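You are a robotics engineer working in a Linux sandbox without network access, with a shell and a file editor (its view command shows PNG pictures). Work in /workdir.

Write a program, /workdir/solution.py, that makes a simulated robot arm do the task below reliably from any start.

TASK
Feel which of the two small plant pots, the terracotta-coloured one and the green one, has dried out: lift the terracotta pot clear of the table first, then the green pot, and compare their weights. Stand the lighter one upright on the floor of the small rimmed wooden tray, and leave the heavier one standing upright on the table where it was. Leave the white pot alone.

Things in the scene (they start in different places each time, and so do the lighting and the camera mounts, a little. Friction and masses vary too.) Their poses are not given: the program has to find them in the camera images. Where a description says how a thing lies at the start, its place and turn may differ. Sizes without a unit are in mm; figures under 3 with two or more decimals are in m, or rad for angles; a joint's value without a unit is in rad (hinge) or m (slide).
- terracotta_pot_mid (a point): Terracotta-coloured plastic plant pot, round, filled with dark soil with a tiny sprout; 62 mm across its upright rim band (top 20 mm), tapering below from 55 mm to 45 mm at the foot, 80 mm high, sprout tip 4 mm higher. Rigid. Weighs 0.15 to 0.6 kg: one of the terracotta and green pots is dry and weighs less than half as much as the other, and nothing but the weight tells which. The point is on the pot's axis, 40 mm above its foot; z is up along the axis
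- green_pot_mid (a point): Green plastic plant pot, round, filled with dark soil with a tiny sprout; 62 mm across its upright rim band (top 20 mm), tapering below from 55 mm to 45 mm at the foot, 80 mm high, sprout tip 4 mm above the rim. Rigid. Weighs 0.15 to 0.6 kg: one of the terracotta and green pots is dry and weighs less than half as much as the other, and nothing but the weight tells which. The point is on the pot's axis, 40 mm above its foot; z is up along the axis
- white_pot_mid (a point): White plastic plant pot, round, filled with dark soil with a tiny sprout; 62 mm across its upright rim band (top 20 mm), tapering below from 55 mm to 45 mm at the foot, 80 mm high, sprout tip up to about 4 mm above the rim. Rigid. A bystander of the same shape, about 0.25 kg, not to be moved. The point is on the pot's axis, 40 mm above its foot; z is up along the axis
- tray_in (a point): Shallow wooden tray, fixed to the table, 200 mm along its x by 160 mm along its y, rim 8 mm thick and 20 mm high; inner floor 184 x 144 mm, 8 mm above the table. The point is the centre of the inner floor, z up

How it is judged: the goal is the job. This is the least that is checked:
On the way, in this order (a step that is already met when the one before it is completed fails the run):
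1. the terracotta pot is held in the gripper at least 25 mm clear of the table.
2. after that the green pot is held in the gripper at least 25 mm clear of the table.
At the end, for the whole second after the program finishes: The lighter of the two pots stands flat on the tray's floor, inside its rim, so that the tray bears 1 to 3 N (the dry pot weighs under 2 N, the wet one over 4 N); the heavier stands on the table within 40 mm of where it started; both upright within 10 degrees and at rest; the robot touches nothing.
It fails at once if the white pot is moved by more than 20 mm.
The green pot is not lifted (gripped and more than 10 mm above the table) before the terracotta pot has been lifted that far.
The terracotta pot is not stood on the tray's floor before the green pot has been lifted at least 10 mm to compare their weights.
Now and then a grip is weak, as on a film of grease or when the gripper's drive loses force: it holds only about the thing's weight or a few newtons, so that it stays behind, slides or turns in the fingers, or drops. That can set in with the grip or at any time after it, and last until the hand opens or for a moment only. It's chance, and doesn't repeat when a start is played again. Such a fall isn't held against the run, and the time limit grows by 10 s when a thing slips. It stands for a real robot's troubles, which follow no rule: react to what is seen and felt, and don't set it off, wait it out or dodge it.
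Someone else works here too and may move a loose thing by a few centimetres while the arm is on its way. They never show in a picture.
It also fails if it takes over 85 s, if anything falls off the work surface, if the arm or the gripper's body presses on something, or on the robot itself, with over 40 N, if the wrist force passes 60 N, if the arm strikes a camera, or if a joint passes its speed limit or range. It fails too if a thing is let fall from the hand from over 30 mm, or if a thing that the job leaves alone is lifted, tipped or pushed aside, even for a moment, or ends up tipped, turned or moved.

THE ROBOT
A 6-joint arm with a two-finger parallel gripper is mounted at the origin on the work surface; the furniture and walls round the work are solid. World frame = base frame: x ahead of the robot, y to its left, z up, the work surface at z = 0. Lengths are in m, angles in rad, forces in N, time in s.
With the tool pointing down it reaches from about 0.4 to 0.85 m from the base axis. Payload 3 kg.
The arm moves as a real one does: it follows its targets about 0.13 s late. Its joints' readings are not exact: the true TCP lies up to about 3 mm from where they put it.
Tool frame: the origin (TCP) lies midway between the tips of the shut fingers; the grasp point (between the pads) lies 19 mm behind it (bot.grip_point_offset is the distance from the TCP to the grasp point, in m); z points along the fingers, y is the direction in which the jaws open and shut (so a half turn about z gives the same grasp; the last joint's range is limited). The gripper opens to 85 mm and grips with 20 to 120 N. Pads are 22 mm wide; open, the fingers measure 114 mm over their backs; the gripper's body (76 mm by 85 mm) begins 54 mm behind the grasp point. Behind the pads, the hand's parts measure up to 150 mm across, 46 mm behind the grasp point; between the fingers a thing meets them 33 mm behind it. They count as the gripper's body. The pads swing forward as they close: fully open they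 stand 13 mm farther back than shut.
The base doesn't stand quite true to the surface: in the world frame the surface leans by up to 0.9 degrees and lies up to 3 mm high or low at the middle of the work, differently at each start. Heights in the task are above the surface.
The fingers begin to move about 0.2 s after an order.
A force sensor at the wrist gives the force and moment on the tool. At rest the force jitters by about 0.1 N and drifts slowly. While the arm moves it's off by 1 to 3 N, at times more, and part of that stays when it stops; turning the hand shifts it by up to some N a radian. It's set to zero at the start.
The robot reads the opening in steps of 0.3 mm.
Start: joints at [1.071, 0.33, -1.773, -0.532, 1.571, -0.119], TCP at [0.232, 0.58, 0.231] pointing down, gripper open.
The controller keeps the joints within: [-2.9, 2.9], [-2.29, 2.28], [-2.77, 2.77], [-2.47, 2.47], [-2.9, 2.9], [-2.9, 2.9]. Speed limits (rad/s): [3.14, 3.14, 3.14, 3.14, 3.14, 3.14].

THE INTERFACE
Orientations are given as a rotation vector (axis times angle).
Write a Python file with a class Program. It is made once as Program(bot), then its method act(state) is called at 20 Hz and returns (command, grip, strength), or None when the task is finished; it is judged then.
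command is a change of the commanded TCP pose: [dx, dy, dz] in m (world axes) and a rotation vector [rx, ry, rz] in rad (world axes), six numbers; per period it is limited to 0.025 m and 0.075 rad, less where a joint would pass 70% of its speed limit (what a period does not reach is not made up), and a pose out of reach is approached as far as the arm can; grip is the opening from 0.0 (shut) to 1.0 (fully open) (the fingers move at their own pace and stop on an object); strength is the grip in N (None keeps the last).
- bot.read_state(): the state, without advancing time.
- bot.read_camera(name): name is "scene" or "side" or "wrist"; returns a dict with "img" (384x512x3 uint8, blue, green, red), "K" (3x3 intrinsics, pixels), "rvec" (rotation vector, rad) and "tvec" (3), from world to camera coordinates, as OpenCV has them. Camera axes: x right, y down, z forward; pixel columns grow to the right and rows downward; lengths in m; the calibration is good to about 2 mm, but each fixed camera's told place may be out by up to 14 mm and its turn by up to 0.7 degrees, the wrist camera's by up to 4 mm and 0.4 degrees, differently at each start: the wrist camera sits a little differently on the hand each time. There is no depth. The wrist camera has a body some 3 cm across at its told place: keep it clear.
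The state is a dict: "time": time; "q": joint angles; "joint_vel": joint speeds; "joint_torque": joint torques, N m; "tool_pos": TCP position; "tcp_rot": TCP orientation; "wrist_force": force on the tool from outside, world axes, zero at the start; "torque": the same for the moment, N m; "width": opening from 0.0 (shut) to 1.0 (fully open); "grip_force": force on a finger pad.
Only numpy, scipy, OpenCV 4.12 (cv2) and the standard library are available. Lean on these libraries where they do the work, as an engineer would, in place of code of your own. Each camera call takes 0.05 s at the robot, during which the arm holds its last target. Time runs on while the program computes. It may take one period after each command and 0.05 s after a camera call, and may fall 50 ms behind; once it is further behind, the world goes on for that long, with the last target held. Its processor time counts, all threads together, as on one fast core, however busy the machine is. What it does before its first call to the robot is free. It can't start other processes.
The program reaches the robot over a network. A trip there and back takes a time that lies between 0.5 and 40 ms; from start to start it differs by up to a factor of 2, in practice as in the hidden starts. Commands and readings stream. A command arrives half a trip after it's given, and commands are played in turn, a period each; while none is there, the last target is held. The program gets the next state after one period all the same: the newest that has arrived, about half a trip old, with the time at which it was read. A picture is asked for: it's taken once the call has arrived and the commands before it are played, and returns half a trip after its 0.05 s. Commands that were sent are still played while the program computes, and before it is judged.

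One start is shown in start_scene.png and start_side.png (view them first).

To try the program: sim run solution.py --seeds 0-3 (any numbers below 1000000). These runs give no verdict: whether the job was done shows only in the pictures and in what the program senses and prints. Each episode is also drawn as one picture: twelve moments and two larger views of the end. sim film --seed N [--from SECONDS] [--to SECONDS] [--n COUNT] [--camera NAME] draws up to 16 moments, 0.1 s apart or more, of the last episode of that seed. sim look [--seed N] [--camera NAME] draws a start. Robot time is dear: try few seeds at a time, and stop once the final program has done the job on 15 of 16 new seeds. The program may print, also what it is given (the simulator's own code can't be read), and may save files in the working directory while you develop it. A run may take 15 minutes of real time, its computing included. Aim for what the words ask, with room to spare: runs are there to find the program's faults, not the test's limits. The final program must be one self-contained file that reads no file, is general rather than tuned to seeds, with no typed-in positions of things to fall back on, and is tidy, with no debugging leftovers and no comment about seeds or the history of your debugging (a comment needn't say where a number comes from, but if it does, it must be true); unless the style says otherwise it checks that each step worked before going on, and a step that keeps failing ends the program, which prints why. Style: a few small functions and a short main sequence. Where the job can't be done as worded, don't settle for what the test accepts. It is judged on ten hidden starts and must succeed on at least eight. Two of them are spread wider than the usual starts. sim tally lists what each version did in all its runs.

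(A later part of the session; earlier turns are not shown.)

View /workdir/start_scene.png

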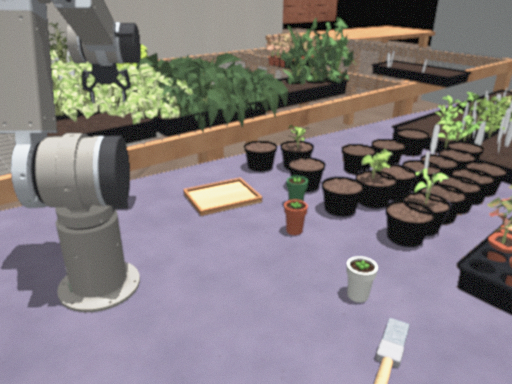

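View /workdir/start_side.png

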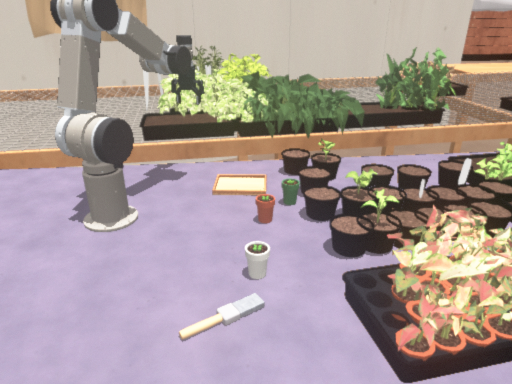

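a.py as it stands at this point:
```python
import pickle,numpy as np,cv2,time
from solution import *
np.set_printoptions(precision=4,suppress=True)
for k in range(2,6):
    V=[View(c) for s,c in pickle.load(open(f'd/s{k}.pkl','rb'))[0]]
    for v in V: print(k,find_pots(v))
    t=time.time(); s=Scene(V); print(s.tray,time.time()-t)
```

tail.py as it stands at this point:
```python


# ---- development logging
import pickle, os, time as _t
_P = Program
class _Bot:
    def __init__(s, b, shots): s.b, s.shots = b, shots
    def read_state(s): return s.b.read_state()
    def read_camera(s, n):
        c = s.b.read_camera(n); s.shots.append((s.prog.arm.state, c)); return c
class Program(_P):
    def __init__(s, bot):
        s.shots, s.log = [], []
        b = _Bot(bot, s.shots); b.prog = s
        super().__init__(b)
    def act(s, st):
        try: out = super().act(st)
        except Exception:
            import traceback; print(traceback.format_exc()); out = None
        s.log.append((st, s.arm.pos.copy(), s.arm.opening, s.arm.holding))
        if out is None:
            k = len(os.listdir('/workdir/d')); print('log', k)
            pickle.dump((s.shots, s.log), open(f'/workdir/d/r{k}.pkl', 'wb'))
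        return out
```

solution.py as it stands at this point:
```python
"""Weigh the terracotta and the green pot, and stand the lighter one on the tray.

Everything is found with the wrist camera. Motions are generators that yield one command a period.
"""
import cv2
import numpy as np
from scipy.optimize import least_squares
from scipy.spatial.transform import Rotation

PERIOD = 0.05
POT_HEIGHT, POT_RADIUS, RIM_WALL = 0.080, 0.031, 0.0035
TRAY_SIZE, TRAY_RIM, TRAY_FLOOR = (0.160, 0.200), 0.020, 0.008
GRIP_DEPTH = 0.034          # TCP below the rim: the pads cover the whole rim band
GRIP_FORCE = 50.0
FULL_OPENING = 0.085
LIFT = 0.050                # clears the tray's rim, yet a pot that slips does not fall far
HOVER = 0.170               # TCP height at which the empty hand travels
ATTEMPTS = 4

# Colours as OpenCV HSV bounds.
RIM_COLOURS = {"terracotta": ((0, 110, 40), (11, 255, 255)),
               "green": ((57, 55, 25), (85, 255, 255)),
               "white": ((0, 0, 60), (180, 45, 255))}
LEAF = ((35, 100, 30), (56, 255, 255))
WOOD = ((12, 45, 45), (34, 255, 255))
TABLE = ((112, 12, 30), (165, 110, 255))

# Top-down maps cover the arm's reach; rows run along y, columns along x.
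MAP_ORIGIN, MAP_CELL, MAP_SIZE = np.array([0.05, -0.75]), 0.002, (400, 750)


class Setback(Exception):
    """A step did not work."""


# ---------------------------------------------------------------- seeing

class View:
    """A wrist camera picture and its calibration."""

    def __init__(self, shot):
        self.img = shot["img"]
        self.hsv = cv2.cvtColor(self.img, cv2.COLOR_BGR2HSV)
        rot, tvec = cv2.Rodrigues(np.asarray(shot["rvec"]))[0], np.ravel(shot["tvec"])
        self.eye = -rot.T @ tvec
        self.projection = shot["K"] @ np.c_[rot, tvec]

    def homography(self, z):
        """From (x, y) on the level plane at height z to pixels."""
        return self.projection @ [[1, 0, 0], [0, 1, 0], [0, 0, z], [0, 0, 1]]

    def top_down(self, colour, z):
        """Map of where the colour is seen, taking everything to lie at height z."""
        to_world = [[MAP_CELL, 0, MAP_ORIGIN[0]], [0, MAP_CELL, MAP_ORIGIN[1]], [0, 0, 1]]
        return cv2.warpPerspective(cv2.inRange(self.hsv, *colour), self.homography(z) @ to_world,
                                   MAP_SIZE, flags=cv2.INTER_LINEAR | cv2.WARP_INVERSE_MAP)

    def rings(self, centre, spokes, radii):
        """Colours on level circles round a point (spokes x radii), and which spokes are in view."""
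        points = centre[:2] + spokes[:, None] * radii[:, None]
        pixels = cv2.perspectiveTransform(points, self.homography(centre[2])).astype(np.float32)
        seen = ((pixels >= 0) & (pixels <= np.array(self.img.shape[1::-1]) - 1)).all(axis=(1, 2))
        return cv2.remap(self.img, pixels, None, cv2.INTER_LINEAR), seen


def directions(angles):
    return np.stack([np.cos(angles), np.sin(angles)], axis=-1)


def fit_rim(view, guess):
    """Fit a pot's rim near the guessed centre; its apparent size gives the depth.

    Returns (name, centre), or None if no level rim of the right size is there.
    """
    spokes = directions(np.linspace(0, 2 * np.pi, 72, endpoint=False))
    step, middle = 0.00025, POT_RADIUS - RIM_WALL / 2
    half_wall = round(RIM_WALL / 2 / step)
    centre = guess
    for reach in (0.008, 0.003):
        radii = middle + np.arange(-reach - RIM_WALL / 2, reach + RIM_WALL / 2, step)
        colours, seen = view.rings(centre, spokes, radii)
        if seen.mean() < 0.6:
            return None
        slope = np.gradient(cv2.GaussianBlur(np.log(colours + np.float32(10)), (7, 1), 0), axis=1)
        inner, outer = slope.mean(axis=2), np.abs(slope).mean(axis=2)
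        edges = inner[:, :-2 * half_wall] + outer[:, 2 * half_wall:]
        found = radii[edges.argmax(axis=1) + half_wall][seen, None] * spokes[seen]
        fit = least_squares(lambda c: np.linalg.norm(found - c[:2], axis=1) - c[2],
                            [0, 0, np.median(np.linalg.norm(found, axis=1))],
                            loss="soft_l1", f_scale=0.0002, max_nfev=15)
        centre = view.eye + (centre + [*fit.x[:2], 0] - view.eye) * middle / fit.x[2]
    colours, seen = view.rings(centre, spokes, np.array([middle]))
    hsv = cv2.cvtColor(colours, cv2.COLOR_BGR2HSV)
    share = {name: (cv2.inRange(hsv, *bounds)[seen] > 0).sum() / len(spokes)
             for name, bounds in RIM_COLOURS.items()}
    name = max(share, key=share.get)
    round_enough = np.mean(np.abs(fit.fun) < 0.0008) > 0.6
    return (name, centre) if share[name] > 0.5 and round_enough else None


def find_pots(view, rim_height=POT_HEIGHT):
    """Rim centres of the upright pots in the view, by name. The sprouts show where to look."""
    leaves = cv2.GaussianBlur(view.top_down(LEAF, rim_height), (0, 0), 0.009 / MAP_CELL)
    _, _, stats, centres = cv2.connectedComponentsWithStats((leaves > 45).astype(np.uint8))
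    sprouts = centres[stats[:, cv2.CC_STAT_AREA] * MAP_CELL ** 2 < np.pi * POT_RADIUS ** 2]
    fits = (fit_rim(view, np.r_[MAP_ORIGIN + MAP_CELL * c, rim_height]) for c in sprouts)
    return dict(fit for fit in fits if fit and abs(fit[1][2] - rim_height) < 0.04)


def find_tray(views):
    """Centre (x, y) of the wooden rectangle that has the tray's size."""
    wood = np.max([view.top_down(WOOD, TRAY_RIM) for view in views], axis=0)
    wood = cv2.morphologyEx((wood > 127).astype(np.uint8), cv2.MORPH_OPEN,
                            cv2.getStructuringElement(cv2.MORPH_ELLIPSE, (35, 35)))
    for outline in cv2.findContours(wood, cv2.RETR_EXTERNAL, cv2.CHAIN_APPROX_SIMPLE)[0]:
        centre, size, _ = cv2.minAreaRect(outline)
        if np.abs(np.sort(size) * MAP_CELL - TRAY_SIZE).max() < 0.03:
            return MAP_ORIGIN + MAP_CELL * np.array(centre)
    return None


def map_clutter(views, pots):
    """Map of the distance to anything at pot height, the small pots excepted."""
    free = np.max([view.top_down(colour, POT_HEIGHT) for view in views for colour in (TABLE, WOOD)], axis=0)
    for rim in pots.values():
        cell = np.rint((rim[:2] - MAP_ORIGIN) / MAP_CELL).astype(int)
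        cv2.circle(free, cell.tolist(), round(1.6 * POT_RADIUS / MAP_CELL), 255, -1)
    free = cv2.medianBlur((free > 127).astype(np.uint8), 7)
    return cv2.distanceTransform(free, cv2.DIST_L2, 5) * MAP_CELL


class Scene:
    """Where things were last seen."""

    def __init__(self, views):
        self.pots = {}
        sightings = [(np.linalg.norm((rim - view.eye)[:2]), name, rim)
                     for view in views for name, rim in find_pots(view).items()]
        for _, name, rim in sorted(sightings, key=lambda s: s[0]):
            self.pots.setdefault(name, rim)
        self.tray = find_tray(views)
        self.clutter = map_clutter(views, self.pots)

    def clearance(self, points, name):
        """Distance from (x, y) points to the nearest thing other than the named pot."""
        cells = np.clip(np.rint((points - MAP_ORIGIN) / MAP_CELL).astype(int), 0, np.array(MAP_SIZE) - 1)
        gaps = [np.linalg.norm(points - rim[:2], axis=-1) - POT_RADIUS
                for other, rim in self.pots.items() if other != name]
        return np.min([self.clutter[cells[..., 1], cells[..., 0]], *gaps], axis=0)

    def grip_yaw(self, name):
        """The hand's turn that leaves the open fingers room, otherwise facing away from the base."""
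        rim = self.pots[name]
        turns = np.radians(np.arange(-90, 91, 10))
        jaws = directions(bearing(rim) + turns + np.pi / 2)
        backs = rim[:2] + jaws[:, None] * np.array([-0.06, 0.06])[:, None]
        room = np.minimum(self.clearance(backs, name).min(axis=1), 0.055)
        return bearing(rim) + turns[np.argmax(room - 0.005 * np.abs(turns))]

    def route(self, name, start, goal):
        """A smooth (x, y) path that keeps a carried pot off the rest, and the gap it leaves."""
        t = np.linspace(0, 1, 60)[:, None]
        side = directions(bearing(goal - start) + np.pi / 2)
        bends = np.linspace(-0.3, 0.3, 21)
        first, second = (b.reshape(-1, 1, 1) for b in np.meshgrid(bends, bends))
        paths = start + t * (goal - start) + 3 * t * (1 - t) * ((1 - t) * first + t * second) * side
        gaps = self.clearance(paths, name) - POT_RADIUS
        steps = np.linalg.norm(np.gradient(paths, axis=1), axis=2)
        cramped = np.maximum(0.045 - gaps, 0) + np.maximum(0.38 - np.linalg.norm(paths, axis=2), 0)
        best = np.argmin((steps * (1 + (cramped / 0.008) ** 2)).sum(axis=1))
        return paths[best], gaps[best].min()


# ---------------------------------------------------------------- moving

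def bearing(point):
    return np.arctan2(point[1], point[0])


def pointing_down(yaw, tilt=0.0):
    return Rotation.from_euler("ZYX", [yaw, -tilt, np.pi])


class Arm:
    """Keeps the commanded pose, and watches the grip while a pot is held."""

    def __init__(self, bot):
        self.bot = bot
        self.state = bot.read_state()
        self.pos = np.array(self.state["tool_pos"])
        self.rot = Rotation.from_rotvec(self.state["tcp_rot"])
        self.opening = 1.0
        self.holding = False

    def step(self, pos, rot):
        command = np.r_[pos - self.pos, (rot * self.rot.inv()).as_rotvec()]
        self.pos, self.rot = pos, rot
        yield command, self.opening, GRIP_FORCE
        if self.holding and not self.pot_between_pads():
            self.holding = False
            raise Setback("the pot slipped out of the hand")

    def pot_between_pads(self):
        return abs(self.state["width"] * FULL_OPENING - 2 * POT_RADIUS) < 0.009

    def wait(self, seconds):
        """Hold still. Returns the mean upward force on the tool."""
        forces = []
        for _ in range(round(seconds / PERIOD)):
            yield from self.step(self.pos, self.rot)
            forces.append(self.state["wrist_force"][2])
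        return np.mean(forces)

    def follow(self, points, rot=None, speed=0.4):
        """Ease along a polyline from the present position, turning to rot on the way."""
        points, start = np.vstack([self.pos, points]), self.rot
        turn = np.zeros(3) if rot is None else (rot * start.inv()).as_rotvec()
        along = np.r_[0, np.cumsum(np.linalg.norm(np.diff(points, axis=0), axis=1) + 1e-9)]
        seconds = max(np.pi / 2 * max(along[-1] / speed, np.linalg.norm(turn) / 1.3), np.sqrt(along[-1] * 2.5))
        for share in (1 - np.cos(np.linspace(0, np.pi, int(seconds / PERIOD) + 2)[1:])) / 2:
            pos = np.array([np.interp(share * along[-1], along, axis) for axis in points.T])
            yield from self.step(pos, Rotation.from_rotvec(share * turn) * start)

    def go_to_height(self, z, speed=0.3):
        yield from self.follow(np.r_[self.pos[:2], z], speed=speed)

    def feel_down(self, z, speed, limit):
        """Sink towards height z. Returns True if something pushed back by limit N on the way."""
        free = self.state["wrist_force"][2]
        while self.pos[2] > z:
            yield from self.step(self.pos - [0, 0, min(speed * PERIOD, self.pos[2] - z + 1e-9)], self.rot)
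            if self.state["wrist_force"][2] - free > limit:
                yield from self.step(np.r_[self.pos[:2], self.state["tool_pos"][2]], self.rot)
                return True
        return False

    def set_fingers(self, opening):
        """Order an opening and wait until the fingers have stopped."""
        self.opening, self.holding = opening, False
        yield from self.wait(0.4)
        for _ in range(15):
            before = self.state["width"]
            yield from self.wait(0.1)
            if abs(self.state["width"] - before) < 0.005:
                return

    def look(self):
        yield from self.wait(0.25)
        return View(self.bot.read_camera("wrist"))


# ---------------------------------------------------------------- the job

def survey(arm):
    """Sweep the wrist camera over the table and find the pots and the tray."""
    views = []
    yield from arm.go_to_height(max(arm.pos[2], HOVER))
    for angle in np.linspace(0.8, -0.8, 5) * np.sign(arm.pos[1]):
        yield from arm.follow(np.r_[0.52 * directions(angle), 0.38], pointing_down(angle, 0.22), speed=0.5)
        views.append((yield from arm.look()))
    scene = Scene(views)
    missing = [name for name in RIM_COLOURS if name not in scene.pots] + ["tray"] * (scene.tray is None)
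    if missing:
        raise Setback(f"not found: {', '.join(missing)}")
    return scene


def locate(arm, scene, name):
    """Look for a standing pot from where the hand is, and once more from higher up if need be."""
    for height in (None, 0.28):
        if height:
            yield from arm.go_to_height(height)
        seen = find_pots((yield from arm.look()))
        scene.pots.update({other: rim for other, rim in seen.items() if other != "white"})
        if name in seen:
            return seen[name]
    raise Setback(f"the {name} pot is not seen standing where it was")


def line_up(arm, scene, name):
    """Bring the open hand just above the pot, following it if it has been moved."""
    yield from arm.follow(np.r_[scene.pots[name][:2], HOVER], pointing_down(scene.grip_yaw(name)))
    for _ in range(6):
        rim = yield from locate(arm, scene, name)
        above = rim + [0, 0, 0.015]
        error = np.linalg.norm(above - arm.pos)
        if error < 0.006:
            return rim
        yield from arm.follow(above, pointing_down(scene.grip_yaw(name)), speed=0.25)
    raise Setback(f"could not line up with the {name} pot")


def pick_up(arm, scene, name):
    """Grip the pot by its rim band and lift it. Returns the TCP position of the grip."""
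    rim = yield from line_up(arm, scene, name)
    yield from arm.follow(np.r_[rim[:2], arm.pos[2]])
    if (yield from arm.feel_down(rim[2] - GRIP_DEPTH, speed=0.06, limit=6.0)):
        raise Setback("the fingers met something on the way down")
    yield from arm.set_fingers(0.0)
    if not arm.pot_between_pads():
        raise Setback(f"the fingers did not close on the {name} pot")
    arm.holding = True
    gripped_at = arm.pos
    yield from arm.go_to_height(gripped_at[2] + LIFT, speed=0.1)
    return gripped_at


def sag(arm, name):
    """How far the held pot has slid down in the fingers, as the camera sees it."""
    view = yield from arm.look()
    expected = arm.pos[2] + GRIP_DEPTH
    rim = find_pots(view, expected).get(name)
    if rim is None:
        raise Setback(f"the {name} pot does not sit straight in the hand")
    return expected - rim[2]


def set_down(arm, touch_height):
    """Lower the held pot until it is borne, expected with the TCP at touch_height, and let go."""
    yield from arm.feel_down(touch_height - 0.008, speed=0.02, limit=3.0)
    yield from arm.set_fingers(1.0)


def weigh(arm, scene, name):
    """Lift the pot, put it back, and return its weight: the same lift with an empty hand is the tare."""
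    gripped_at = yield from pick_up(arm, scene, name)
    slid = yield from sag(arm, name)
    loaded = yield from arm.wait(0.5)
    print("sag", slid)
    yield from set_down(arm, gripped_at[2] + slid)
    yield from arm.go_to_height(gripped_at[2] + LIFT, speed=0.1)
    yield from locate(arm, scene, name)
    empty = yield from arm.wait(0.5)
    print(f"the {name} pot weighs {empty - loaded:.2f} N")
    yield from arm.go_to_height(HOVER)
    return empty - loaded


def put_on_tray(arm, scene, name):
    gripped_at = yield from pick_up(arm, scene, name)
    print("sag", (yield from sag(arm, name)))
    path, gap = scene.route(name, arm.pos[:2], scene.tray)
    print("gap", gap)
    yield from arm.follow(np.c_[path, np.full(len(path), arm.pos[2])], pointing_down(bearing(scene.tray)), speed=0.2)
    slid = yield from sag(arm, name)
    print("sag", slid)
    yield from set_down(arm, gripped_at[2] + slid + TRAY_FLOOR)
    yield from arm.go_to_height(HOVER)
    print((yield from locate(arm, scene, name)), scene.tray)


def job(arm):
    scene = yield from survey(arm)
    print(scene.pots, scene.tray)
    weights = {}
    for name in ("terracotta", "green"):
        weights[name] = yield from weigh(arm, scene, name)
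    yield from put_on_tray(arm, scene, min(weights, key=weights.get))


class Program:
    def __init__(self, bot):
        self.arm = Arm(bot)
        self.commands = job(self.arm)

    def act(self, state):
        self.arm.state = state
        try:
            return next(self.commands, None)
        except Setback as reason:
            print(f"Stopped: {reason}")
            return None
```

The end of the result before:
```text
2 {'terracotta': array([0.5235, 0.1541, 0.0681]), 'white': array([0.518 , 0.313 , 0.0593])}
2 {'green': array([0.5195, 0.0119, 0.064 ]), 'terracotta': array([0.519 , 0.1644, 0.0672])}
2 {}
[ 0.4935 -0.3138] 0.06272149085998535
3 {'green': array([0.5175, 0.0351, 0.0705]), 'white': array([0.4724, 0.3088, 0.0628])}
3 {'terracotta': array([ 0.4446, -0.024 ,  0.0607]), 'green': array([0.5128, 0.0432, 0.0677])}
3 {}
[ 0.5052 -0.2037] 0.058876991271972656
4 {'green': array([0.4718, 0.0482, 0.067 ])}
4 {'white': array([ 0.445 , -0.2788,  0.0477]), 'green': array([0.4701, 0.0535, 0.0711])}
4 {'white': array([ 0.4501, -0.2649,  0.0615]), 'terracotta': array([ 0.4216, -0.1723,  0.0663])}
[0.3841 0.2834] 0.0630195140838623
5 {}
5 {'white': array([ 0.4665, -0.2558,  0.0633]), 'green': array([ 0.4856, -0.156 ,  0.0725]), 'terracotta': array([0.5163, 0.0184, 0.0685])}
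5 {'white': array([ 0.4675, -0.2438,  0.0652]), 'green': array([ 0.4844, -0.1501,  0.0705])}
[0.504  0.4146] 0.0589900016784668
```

```bash
cd /workdir; cat > a.py <<'E'
import pickle,numpy as np,cv2,time
from solution import *
np.set_printoptions(precision=4,suppress=True,linewidth=200)
for k in range(2,6):
    V=[View(c) for s,c in pickle.load(open(f'd/s{k}.pkl','rb'))[0]]
    F=[find_pots(v) for v in V]
    for n in RIM_COLOURS:
        vs=[(v,f[n]) for v,f in zip(V,F) if n in f]
        if len(vs)<2: continue
        A=0;b=0
        for v,p in vs:
            d=(p-v.eye)/np.linalg.norm(p-v.eye);M=np.eye(3)-np.outer(d,d);A=A+M;b=b+M@v.eye
        P=np.linalg.solve(A,b); print(k,n,P)
        v,p=vs[-1]; c=v.eye+(p-v.eye)*(P[2]-v.eye[2])/(p[2]-v.eye[2])
        col,seen=v.rings(c,directions(np.linspace(0,6.28,72)),np.arange(.024,.0341,.0005))
        print(col.max(2).mean(0).astype(int))
print(np.arange(24,34.1,.5))
E
python3 a.py
```

```text
2 terracotta [0.5219 0.1593 0.0811]
[ 85  87  94 108 129 158 188 211 225 231 228 216 197 173 150 133 124 122 125 127 129]
3 green [0.5159 0.0418 0.081 ]
[ 77  74  72  72  77  86  97 108 113 113 110 105  99  94  93  95  97  99  99 100 101]
4 green [0.4715 0.0531 0.0749]
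[ 80  78  75  72  75  89 107 125 140 150 153 149 138 125 111 101  98 100 103 106 109]
4 white [ 0.4516 -0.2662  0.071 ]
[ 87  89  93 100 115 136 162 189 209 219 222 218 208 192 171 152 138 130 128 128 128]
5 green [ 0.4859 -0.1537  0.079 ]
[ 66  64  61  60  68  84 101 119 132 139 140 135 126 115 105 102 104 106 109 111 112]
5 white [ 0.4699 -0.2468  0.0805]
[ 65  68  75  87 106 131 158 182 199 208 208 203 188 169 149 133 122 118 116 116 117]
[24.  24.5 25.  25.5 26.  26.5 27.  27.5 28.  28.5 29.  29.5 30.  30.5 31.  31.5 32.  32.5 33.  33.5 34. ]
```

```bash
cd /workdir; python3 - <<'E'
s=open('solution.py').read()
s=s.replace("POT_HEIGHT, POT_RADIUS, RIM_WALL = 0.080, 0.031, 0.0035","POT_HEIGHT, POT_RADIUS = 0.080, 0.031\nRIM_MIDDLE, RIM_WALL = 0.0285, 0.004    # radius and width of the rim's top face, measured in pictures")
s=s.replace("step, middle = 0.00025, POT_RADIUS - RIM_WALL / 2","step = 0.00025")
s=s.replace("radii = middle","radii = RIM_MIDDLE").replace("* middle /","* RIM_MIDDLE /").replace("[middle]","[RIM_MIDDLE]")
open('solution.py','w').write(s)
E
cat solution.py tail.py > dev.py; sim run dev.py --seeds 3-4
```

```text
seed 3: ran (45.23 s, 0.08 s of it while the program computed)
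  peaks (forces smoothed over 0.04 s; joint_speed as a share of its limit): {'wrist_N': 22.97, 'joint_speed': 0.42}
  printed:
    {'green': array([0.5157494 , 0.04065057, 0.08499742]), 'white': array([0.47240991, 0.30994372, 0.08002264]), 'terracotta': array([ 0.44930364, -0.023274  ,  0.07603665])} [ 0.50398572 -0.20036041]
    sag -0.004374150605921348
    the terracotta pot weighs 2.03 N
    sag -0.00879838885281907
    the green pot weighs 4.34 N
    sag -0.00244179973030631
    gap 0.03103363705905543
    sag -0.004780007032083589
    [ 0.50441609 -0.20092595  0.0808772 ] [ 0.50398572 -0.20036041]
    log 6
seed 4: ran (41.9 s, 0.07 s of it while the program computed)
  peaks (forces smoothed over 0.04 s; joint_speed as a share of its limit): {'wrist_N': 18.14, 'joint_speed': 0.3}
  printed:
    {'white': array([ 0.46901539, -0.24626874,  0.07983916]), 'terracotta': array([0.51817312, 0.0176906 , 0.08307413]), 'green': array([ 0.48585134, -0.15409203,  0.08427386])} [0.50327023 0.41362158]
    sag 0.0025239566085799026
    the terracotta pot weighs 4.66 N
    sag 0.0019043818250021882
    the green pot weighs 1.96 N
    sag 0.004466556115796133
    gap 0.03178188619924237
    sag 0.0039506991355943155
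    [0.50428939 0.41503445 0.08785767] [0.50327023 0.41362158]
    log 7
seed 3 drawn, picture: /workdir/pics/film_8_3.png
seed 4 drawn, picture: /workdir/pics/film_8_4.png
2 run
```

View /workdir/pics/film_8_3.png

```bash
cd /workdir; cat > pl.py <<'E'
import pickle,numpy as np,cv2,sys
from solution import *
np.set_printoptions(precision=4,suppress=True,linewidth=200)
k=sys.argv[1]
shots,log=pickle.load(open(f'd/r{k}.pkl','rb'))
ims=[]
for i,(st,c) in enumerate(shots):
    v=View(c); z=st['tool_pos'][2]+GRIP_DEPTH if .5<st['width']<.9 else POT_HEIGHT
    f=find_pots(v,z); print(i,round(st['time'],2),st['tool_pos'],round(st['width'],2),f)
    im=c['img'].copy()
    for n,p in f.items():
        pts=cv2.perspectiveTransform((p[:2]+RIM_MIDDLE*directions(np.linspace(0,6.28,40)))[None],v.homography(p[2]))[0]
        for q in pts: cv2.circle(im,(int(q[0]),int(q[1])),1,(255,0,0),-1)
    cv2.putText(im,f'{i} t={st["time"]:.1f}',(5,25),0,.8,(0,255,255),2)
    ims.append(cv2.resize(im,(384,288),interpolation=cv2.INTER_AREA))
while len(ims)%5: ims.append(0*ims[0])
top=np.vstack([np.hstack(ims[i:i+5]) for i in range(0,len(ims),5)])
t=np.array([l[0]['time'] for l in log]); pl=np.full((500,1920,3),255,np.uint8)
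X=t/t[-1]*1900
for y in range(-8,13,2): cv2.line(pl,(0,300-25*y),(1920,300-25*y),(220,220,220) if y else (0,0,0))
for s in range(0,int(t[-1]),2): cv2.putText(pl,str(s),(int(s/t[-1]*1900),495),0,.4,(0,0,0))
for Y,col in [([300-25*l[0]['wrist_force'][2] for l in log],(0,0,255)),([490-1000*l[0]['tool_pos'][2] for l in log],(255,0,0)),([200-180*l[0]['width'] for l in log],(0,150,0)),([200-2*l[0]['grip_force'] for l in log],(150,150,0))]:
    cv2.polylines(pl,[np.c_[X,Y].astype(np.int32)],False,col,1,cv2.LINE_AA)
cv2.imwrite('m.png',np.vstack([top,pl]))
E
python3 pl.py 7 ; python3 pl.py 6
```

View /workdir/m.png

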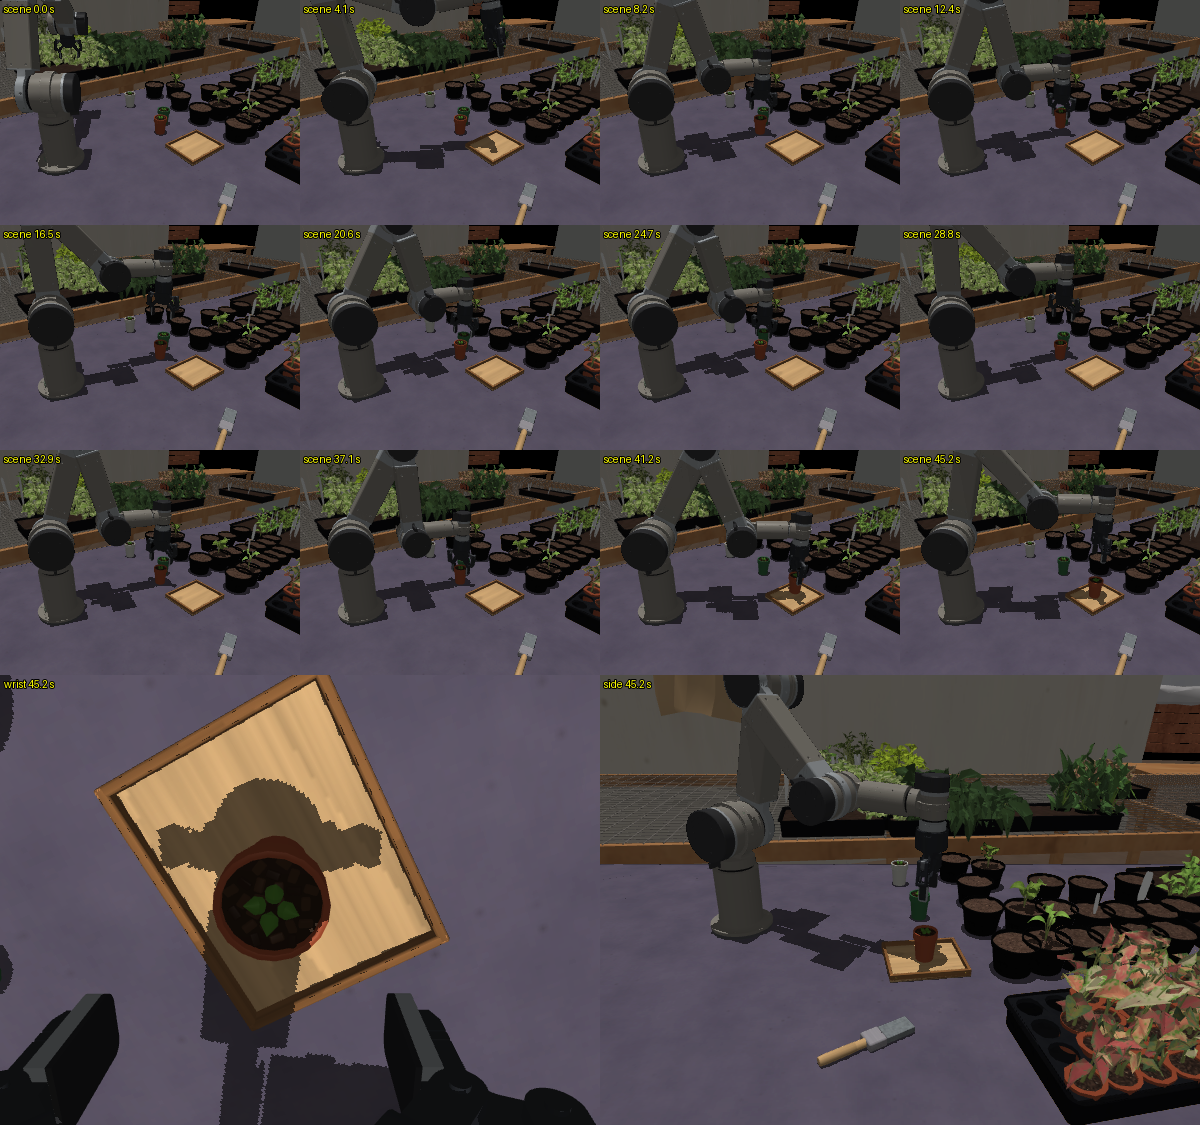

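```text
0 1.25 [0.3625 0.3741 0.3813] 1.0 {}
1 2.32 [0.4766 0.2024 0.3788] 1.0 {'terracotta': array([0.5197, 0.0201, 0.0835])}
2 3.38 [0.5199 0.0006 0.3805] 1.0 {'white': array([ 0.4708, -0.2466,  0.0811]), 'green': array([ 0.4883, -0.1518,  0.0856]), 'terracotta': array([0.5182, 0.0177, 0.0831])}
3 4.45 [ 0.4791 -0.2019  0.3806] 1.0 {'white': array([ 0.469 , -0.2463,  0.0798]), 'green': array([ 0.4859, -0.1541,  0.0843]), 'terracotta': array([0.5159, 0.0175, 0.0797])}
4 5.52 [ 0.3626 -0.3724  0.3806] 1.0 {'white': array([ 0.4682, -0.244 ,  0.0769]), 'green': array([ 0.4835, -0.153 ,  0.0807])}
5 7.75 [0.5178 0.0172 0.1706] 1.0 {'terracotta': array([0.5189, 0.0184, 0.0808])}
6 8.56 [0.5215 0.0182 0.0985] 1.0 {'terracotta': array([0.5192, 0.0184, 0.0805])}
7 11.07 [0.5185 0.0189 0.0961] 0.71 {'terracotta': array([0.5186, 0.0192, 0.128 ])}
8 15.93 [0.5186 0.0186 0.0964] 1.0 {'terracotta': array([0.5201, 0.0183, 0.0805])}
9 18.88 [ 0.4856 -0.1526  0.171 ] 1.0 {'white': array([ 0.47  , -0.2468,  0.0815]), 'green': array([ 0.4862, -0.1542,  0.0805])}
10 19.69 [ 0.4887 -0.1549  0.0982] 1.0 {'white': array([ 0.47  , -0.2469,  0.0815]), 'green': array([ 0.4863, -0.1544,  0.0805])}
11 22.21 [ 0.4855 -0.154   0.0961] 0.72 {'green': array([ 0.4861, -0.154 ,  0.1287])}
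12 27.07 [ 0.4857 -0.1536  0.0964] 1.0 {'white': array([ 0.47  , -0.2469,  0.0815]), 'green': array([ 0.4874, -0.1542,  0.0803])}
13 28.44 [ 0.4874 -0.1543  0.1703] 1.0 {'white': array([ 0.47  , -0.2468,  0.0816]), 'green': array([ 0.4874, -0.1542,  0.0807])}
14 29.26 [ 0.4897 -0.1554  0.0998] 1.0 {'white': array([ 0.47  , -0.2469,  0.0815]), 'green': array([ 0.4874, -0.1543,  0.0805])}
15 31.77 [ 0.4869 -0.1534  0.0961] 0.71 {'green': array([ 0.4873, -0.1539,  0.1261])}
16 36.83 [0.5035 0.4137 0.0971] 0.71 {'green': array([0.5036, 0.4141, 0.1267])}
17 40.54 [0.5016 0.4129 0.1678] 1.0 {'green': array([0.5043, 0.415 , 0.0879])}
0 1.2 [0.3624 0.3744 0.3817] 1.0 {'white': array([0.4724, 0.3099, 0.08  ])}
1 2.27 [0.4764 0.2025 0.3789] 1.0 {'terracotta': array([ 0.4511, -0.0217,  0.081 ]), 'green': array([0.5163, 0.0432, 0.0842]), 'white': array([0.4716, 0.3093, 0.0805])}
2 3.33 [0.5197 0.0007 0.3805] 1.0 {'terracotta': array([ 0.4493, -0.0233,  0.076 ]), 'green': array([0.5157, 0.0407, 0.085 ])}
3 4.4 [ 0.4789 -0.2018  0.3806] 1.0 {'terracotta': array([ 0.4496, -0.0241,  0.0827]), 'green': array([0.5143, 0.0396, 0.0839])}
4 5.47 [ 0.3624 -0.3724  0.3806] 1.0 {}
5 7.52 [ 0.4498 -0.0235  0.1716] 1.0 {'terracotta': array([ 0.4496, -0.0226,  0.0734]), 'green': array([0.5157, 0.0417, 0.0814])}
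6 8.38 [ 0.4498 -0.0223  0.0894] 1.0 {'terracotta': array([ 0.4495, -0.0233,  0.0725]), 'green': array([0.5162, 0.0418, 0.0805])}
7 10.9 [ 0.4482 -0.0226  0.0878] 0.72 {'terracotta': array([ 0.4501, -0.0213,  0.127 ])}
8 15.77 [ 0.4484 -0.0227  0.0883] 1.0 {'green': array([0.516 , 0.0419, 0.0801])}
9 17.13 [ 0.4493 -0.0229  0.2801] 1.0 {'terracotta': array([ 0.4495, -0.0224,  0.0725]), 'green': array([0.5155, 0.0413, 0.0859])}
10 19.04 [0.5153 0.04   0.1716] 1.0 {'terracotta': array([ 0.4517, -0.0223,  0.0795]), 'green': array([0.5152, 0.0416, 0.0727])}
11 19.9 [0.5168 0.0413 0.0895] 1.0 {'green': array([0.5144, 0.0414, 0.0712])}
12 22.41 [0.5133 0.0415 0.0867] 0.71 {'green': array([0.5166, 0.0435, 0.129 ])}
13 27.27 [0.5136 0.0423 0.0872] 1.0 {'green': array([0.5148, 0.0431, 0.0714])}
14 29.07 [ 0.4527 -0.0223  0.1712] 1.0 {'terracotta': array([ 0.4499, -0.0226,  0.0734]), 'green': array([0.516 , 0.0433, 0.082 ])}
15 29.93 [ 0.4509 -0.0227  0.0914] 1.0 {'green': array([0.5163, 0.0434, 0.0805])}
16 31.29 [ 0.4491 -0.0223  0.2774] 1.0 {'terracotta': array([ 0.4494, -0.0225,  0.0719]), 'green': array([0.5157, 0.043 , 0.0857])}
17 32.85 [ 0.4509 -0.0227  0.0895] 1.0 {'green': array([0.5163, 0.0435, 0.0805])}
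18 34.21 [ 0.4486 -0.0222  0.2774] 1.0 {'terracotta': array([ 0.4493, -0.0225,  0.0713]), 'green': array([0.5156, 0.0431, 0.0853])}
19 35.77 [ 0.4508 -0.0227  0.0889] 1.0 {'terracotta': array([ 0.4508, -0.0227,  0.0763]), 'green': array([0.5162, 0.0435, 0.0802])}
20 38.23 [ 0.4494 -0.022   0.0914] 0.72 {'terracotta': array([ 0.4513, -0.0212,  0.1283])}
21 40.04 [ 0.5043 -0.2     0.0938] 0.72 {'terracotta': array([ 0.5062, -0.2009,  0.1312])}
22 43.86 [ 0.502  -0.1991  0.168 ] 1.0 {'terracotta': array([ 0.5044, -0.2009,  0.0809])}
```

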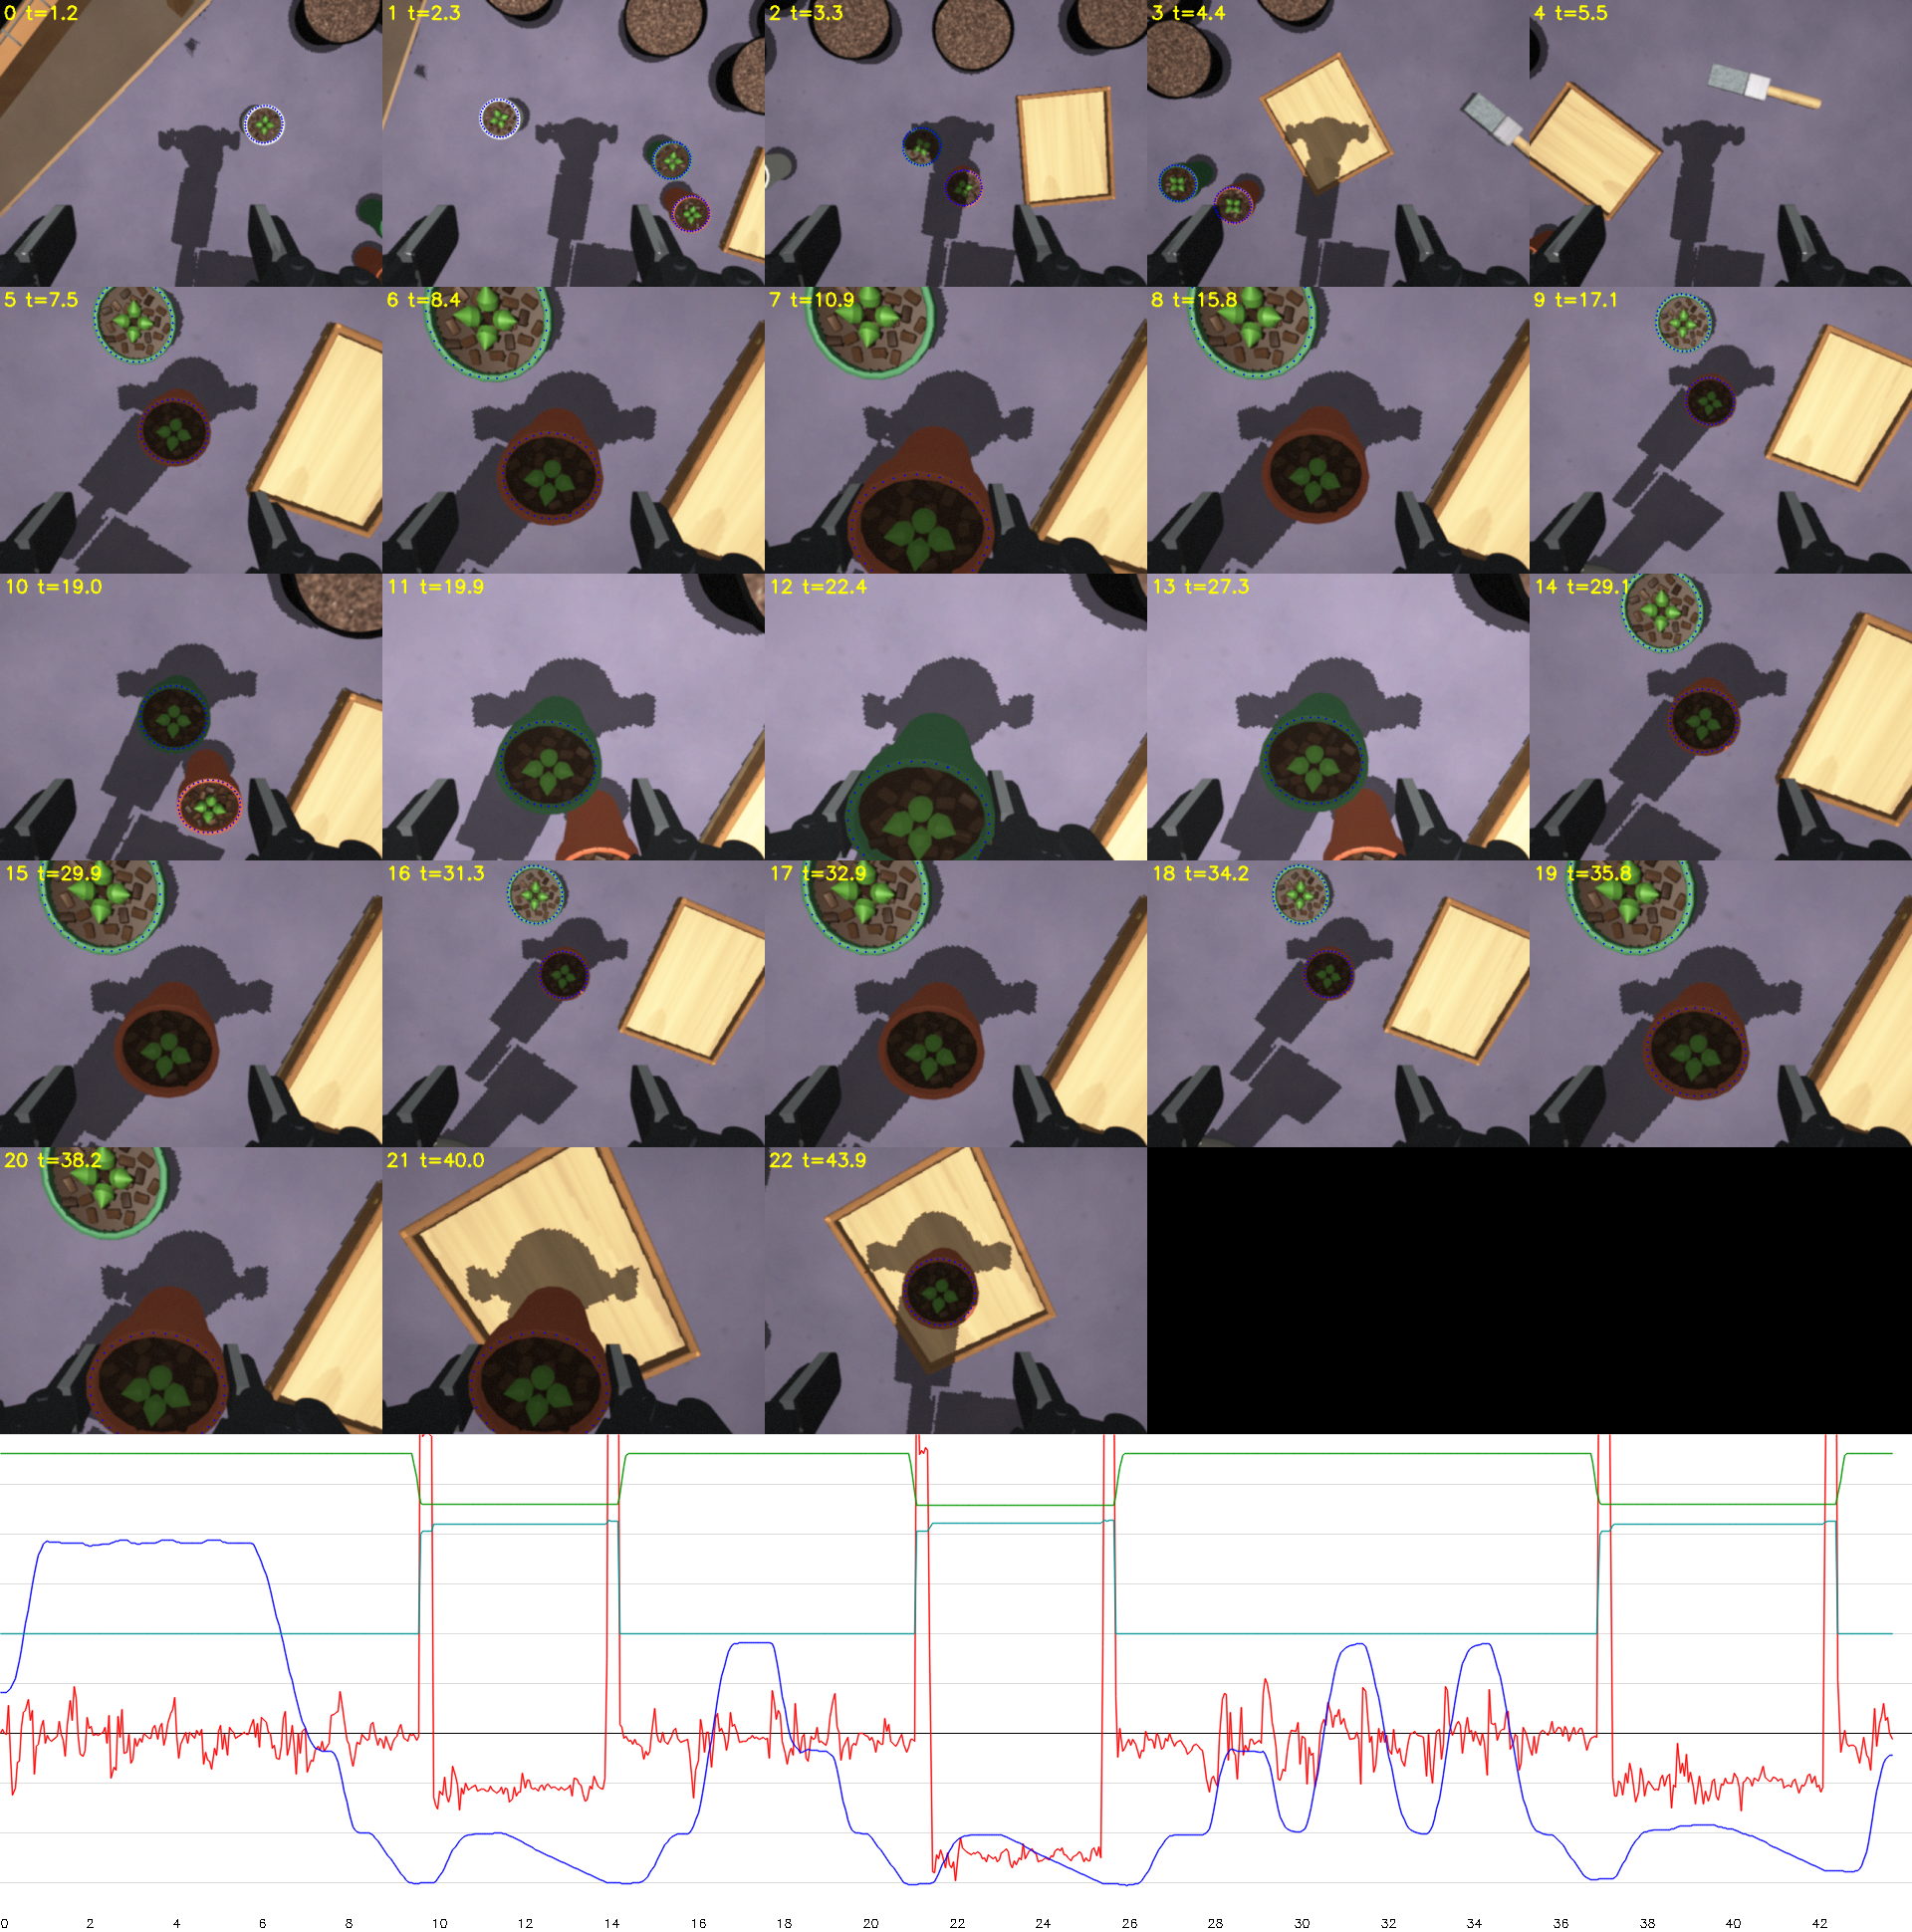

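```bash
cd /workdir; python3 - <<'E'
s=open('solution.py').read()
a=s.index("def fit_rim"); b=s.index("def find_tray")
s=s[:a]+'''def fit_rim(view, guess, tint):
    """Centre of the level rim of this tint near the guess, or None. Its apparent size gives the depth.

    Only edges that show in shadow too are used: the outer on the far side, the inner on the near side.
    """
    spokes = directions(np.linspace(0, 2 * np.pi, 90, endpoint=False))
    radii = np.arange(0.018, 0.040, 0.00025)
    centre = guess
    for _ in range(3):
        colours = view.rings(centre, spokes, radii)
        strength = cv2.GaussianBlur(np.maximum(colours @ np.array(tint), 0), (9, 1), 0)
        far = spokes @ (centre - view.eye)[:2] > 0
        edge = (np.gradient(strength, axis=1) * np.where(far, -1, 1)[:, None]).argmax(axis=1)
        tinted = strength.max(axis=1) > 4
        if tinted.mean() < 0.5:
            return None
        points = (radii[edge, None] * spokes)[tinted]
        true_radii = np.where(far, RIM_OUTER, RIM_INNER)[tinted]
        fit = least_squares(lambda c: np.linalg.norm(points - c[:2], axis=1) - c[2] * true_radii,
                            [0, 0, 1], loss="soft_l1", f_scale=0.0002, x_scale=[1, 1, 30], max_nfev=20)
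        centre = view.eye + (centre + [*fit.x[:2], 0] - view.eye) / fit.x[2]
    global DBG; DBG=(np.sum(np.abs(fit.fun) < 0.001) / len(spokes))
    return centre if np.sum(np.abs(fit.fun) < 0.001) > 0.5 * len(spokes) else None


def find_pots(view, rim_height=POT_HEIGHT):
    """Rim centres of the upright coloured pots in the view, by name. The sprouts show where to look."""
    leaves = cv2.GaussianBlur(view.top_down(LEAF, rim_height), (0, 0), 0.009 / MAP_CELL)
    _, _, stats, centres = cv2.connectedComponentsWithStats((leaves > 45).astype(np.uint8))
    pots = {}
    for sprout in centres[stats[:, cv2.CC_STAT_AREA] * MAP_CELL ** 2 < np.pi * POT_RADIUS ** 2]:
        for name, tint in TINTS.items():
            rim = fit_rim(view, np.r_[MAP_ORIGIN + MAP_CELL * sprout, rim_height], tint)
            if rim is not None and abs(rim[2] - rim_height) < 0.035:
                pots[name] = rim
                Q[name]=round(DBG,2)
    return pots
Q={}

'''+s[b:]
a=s.index('        """Colours on level circles'); b=s.index("def directions")
s=s[:a]+'''        """Colours on level circles round a point (spokes x radii); black where out of view."""
        points = centre[:2] + spokes[:, None] * radii[:, None]
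        pixels = cv2.perspectiveTransform(points, self.homography(centre[2])).astype(np.float32)
        return cv2.remap(self.img, pixels, None, cv2.INTER_LINEAR)


'''+s[b:]
a=s.index("RIM_MIDDLE, RIM"); b=s.index("TRAY_SIZE,")
s=s[:a]+"RIM_INNER, RIM_OUTER = 0.0265, 0.0305   # radii of the rim's edges, measured in pictures\n"+s[b:]
a=s.index("# Colours as"); b=s.index("LEAF =")
s=s[:a]+'''# Weights of blue, green and red whose sum is positive on a pot, but not on soil, wood or table.
TINTS = {"terracotta": (0.0, -1.45, 1.0), "green": (0.0, 1.0, -1.15)}
# Colours as OpenCV HSV bounds.
'''+s[b:]
s=s.replace("RIM_COLOURS","TINTS")
open('solution.py','w').write(s)
E
sed -i 's/RIM_MIDDLE/RIM_OUTER/; s/,f)$/,f,Q); Q.clear()/' pl.py;  python3 pl.py 7 ; python3 pl.py 6
```

```text
0 1.25 [0.3625 0.3741 0.3813] 1.0 {} {}
1 2.32 [0.4766 0.2024 0.3788] 1.0 {'terracotta': array([0.5195, 0.0174, 0.0776])} {'terracotta': np.float64(1.0)}
2 3.38 [0.5199 0.0006 0.3805] 1.0 {'green': array([ 0.4879, -0.1525,  0.0826]), 'terracotta': array([0.5177, 0.0179, 0.0776])} {'green': np.float64(1.0), 'terracotta': np.float64(1.0)}
3 4.45 [ 0.4791 -0.2019  0.3806] 1.0 {'green': array([ 0.4857, -0.1538,  0.0803]), 'terracotta': array([0.5158, 0.02  , 0.0759])} {'green': np.float64(1.0), 'terracotta': np.float64(1.0)}
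4 5.52 [ 0.3626 -0.3724  0.3806] 1.0 {'green': array([ 0.4839, -0.1519,  0.0789])} {'green': np.float64(1.0)}
5 7.75 [0.5178 0.0172 0.1706] 1.0 {'green': array([ 0.4893, -0.1511,  0.0823]), 'terracotta': array([0.5185, 0.0183, 0.0789])} {'green': np.float64(0.61), 'terracotta': np.float64(1.0)}
6 8.56 [0.5215 0.0182 0.0985] 1.0 {'terracotta': array([0.5192, 0.0183, 0.0797])} {'terracotta': np.float64(1.0)}
7 11.07 [0.5185 0.0189 0.0961] 0.71 {'terracotta': array([0.5177, 0.0197, 0.1256])} {'terracotta': np.float64(0.74)}
8 15.93 [0.5186 0.0186 0.0964] 1.0 {'terracotta': array([0.5201, 0.0183, 0.0797])} {'terracotta': np.float64(1.0)}
9 18.88 [ 0.4856 -0.1526  0.171 ] 1.0 {'green': array([ 0.4862, -0.1545,  0.0798])} {'green': np.float64(1.0)}
10 19.69 [ 0.4887 -0.1549  0.0982] 1.0 {'green': array([ 0.4862, -0.1546,  0.08  ])} {'green': np.float64(1.0)}
11 22.21 [ 0.4855 -0.154   0.0961] 0.72 {'green': array([ 0.4863, -0.1531,  0.1262])} {'green': np.float64(0.74)}
12 27.07 [ 0.4857 -0.1536  0.0964] 1.0 {'green': array([ 0.4874, -0.1545,  0.0799])} {'green': np.float64(1.0)}
13 28.44 [ 0.4874 -0.1543  0.1703] 1.0 {'green': array([ 0.4874, -0.1545,  0.0801])} {'green': np.float64(1.0)}
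14 29.26 [ 0.4897 -0.1554  0.0998] 1.0 {'green': array([ 0.4875, -0.1546,  0.08  ])} {'green': np.float64(1.0)}
15 31.77 [ 0.4869 -0.1534  0.0961] 0.71 {'green': array([ 0.4874, -0.1535,  0.1246])} {'green': np.float64(0.9)}
16 36.83 [0.5035 0.4137 0.0971] 0.71 {'green': array([0.5034, 0.4142, 0.1255])} {'green': np.float64(0.89)}
17 40.54 [0.5016 0.4129 0.1678] 1.0 {'green': array([0.5043, 0.4149, 0.0858])} {'green': np.float64(1.0)}
0 1.2 [0.3624 0.3744 0.3817] 1.0 {} {}
1 2.27 [0.4764 0.2025 0.3789] 1.0 {'terracotta': array([ 0.4499, -0.0255,  0.0745]), 'green': array([0.5163, 0.042 , 0.0806])} {'terracotta': np.float64(1.0), 'green': np.float64(1.0)}
2 3.33 [0.5197 0.0007 0.3805] 1.0 {'terracotta': array([ 0.4496, -0.0228,  0.0776]), 'green': array([0.5155, 0.0411, 0.0806])} {'terracotta': np.float64(0.98), 'green': np.float64(0.94)}
3 4.4 [ 0.4789 -0.2018  0.3806] 1.0 {'terracotta': array([ 0.4484, -0.0209,  0.0763]), 'green': array([0.5143, 0.0409, 0.0816])} {'terracotta': np.float64(0.87), 'green': np.float64(1.0)}
4 5.47 [ 0.3624 -0.3724  0.3806] 1.0 {} {}
5 7.52 [ 0.4498 -0.0235  0.1716] 1.0 {'terracotta': array([ 0.4502, -0.022 ,  0.0767]), 'green': array([0.5161, 0.0414, 0.0807])} {'terracotta': np.float64(1.0), 'green': np.float64(0.82)}
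6 8.38 [ 0.4498 -0.0223  0.0894] 1.0 {'terracotta': array([ 0.4508, -0.022 ,  0.0777]), 'green': array([0.5166, 0.0416, 0.0802])} {'terracotta': np.float64(1.0), 'green': np.float64(0.66)}
7 10.9 [ 0.4482 -0.0226  0.0878] 0.72 {'terracotta': array([ 0.4495, -0.0214,  0.1254])} {'terracotta': np.float64(0.73)}
8 15.77 [ 0.4484 -0.0227  0.0883] 1.0 {'terracotta': array([ 0.4513, -0.022 ,  0.0777]), 'green': array([0.5166, 0.0416, 0.0801])} {'terracotta': np.float64(0.99), 'green': np.float64(0.64)}
9 17.13 [ 0.4493 -0.0229  0.2801] 1.0 {'terracotta': array([ 0.4496, -0.0221,  0.0746]), 'green': array([0.5155, 0.0414, 0.0814])} {'terracotta': np.float64(0.99), 'green': np.float64(1.0)}
10 19.04 [0.5153 0.04   0.1716] 1.0 {'terracotta': array([ 0.4508, -0.0229,  0.0777]), 'green': array([0.5168, 0.0419, 0.0797])} {'terracotta': np.float64(1.0), 'green': np.float64(1.0)}
11 19.9 [0.5168 0.0413 0.0895] 1.0 {'green': array([0.5171, 0.042 , 0.0795])} {'green': np.float64(1.0)}
12 22.41 [0.5133 0.0415 0.0867] 0.71 {'green': array([0.5151, 0.0431, 0.1256])} {'green': np.float64(0.64)}
13 27.27 [0.5136 0.0423 0.0872] 1.0 {'green': array([0.5174, 0.0437, 0.0795])} {'green': np.float64(1.0)}
14 29.07 [ 0.4527 -0.0223  0.1712] 1.0 {'terracotta': array([ 0.4506, -0.0221,  0.0767]), 'green': array([0.5163, 0.0431, 0.0805])} {'terracotta': np.float64(1.0), 'green': np.float64(0.86)}
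15 29.93 [ 0.4509 -0.0227  0.0914] 1.0 {'terracotta': array([ 0.4512, -0.022 ,  0.0776]), 'green': array([0.5167, 0.0432, 0.0802])} {'terracotta': np.float64(1.0), 'green': np.float64(0.67)}
16 31.29 [ 0.4491 -0.0223  0.2774] 1.0 {'terracotta': array([ 0.4498, -0.0221,  0.0749]), 'green': array([0.5157, 0.043 , 0.0812])} {'terracotta': np.float64(1.0), 'green': np.float64(1.0)}
17 32.85 [ 0.4509 -0.0227  0.0895] 1.0 {'terracotta': array([ 0.4512, -0.022 ,  0.0775]), 'green': array([0.5168, 0.0432, 0.0803])} {'terracotta': np.float64(1.0), 'green': np.float64(0.66)}
18 34.21 [ 0.4486 -0.0222  0.2774] 1.0 {'terracotta': array([ 0.4498, -0.0221,  0.0751]), 'green': array([0.5157, 0.043 , 0.0814])} {'terracotta': np.float64(0.98), 'green': np.float64(1.0)}
19 35.77 [ 0.4508 -0.0227  0.0889] 1.0 {'terracotta': array([ 0.4512, -0.022 ,  0.0777]), 'green': array([0.5168, 0.0432, 0.0802])} {'terracotta': np.float64(1.0), 'green': np.float64(0.66)}
20 38.23 [ 0.4494 -0.022   0.0914] 0.72 {'terracotta': array([ 0.4493, -0.0214,  0.124 ])} {'terracotta': np.float64(0.74)}
21 40.04 [ 0.5043 -0.2     0.0938] 0.72 {'terracotta': array([ 0.5045, -0.1995,  0.1264])} {'terracotta': np.float64(0.76)}
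22 43.86 [ 0.502  -0.1991  0.168 ] 1.0 {'terracotta': array([ 0.5052, -0.2011,  0.0846])} {'terracotta': np.float64(1.0)}
```

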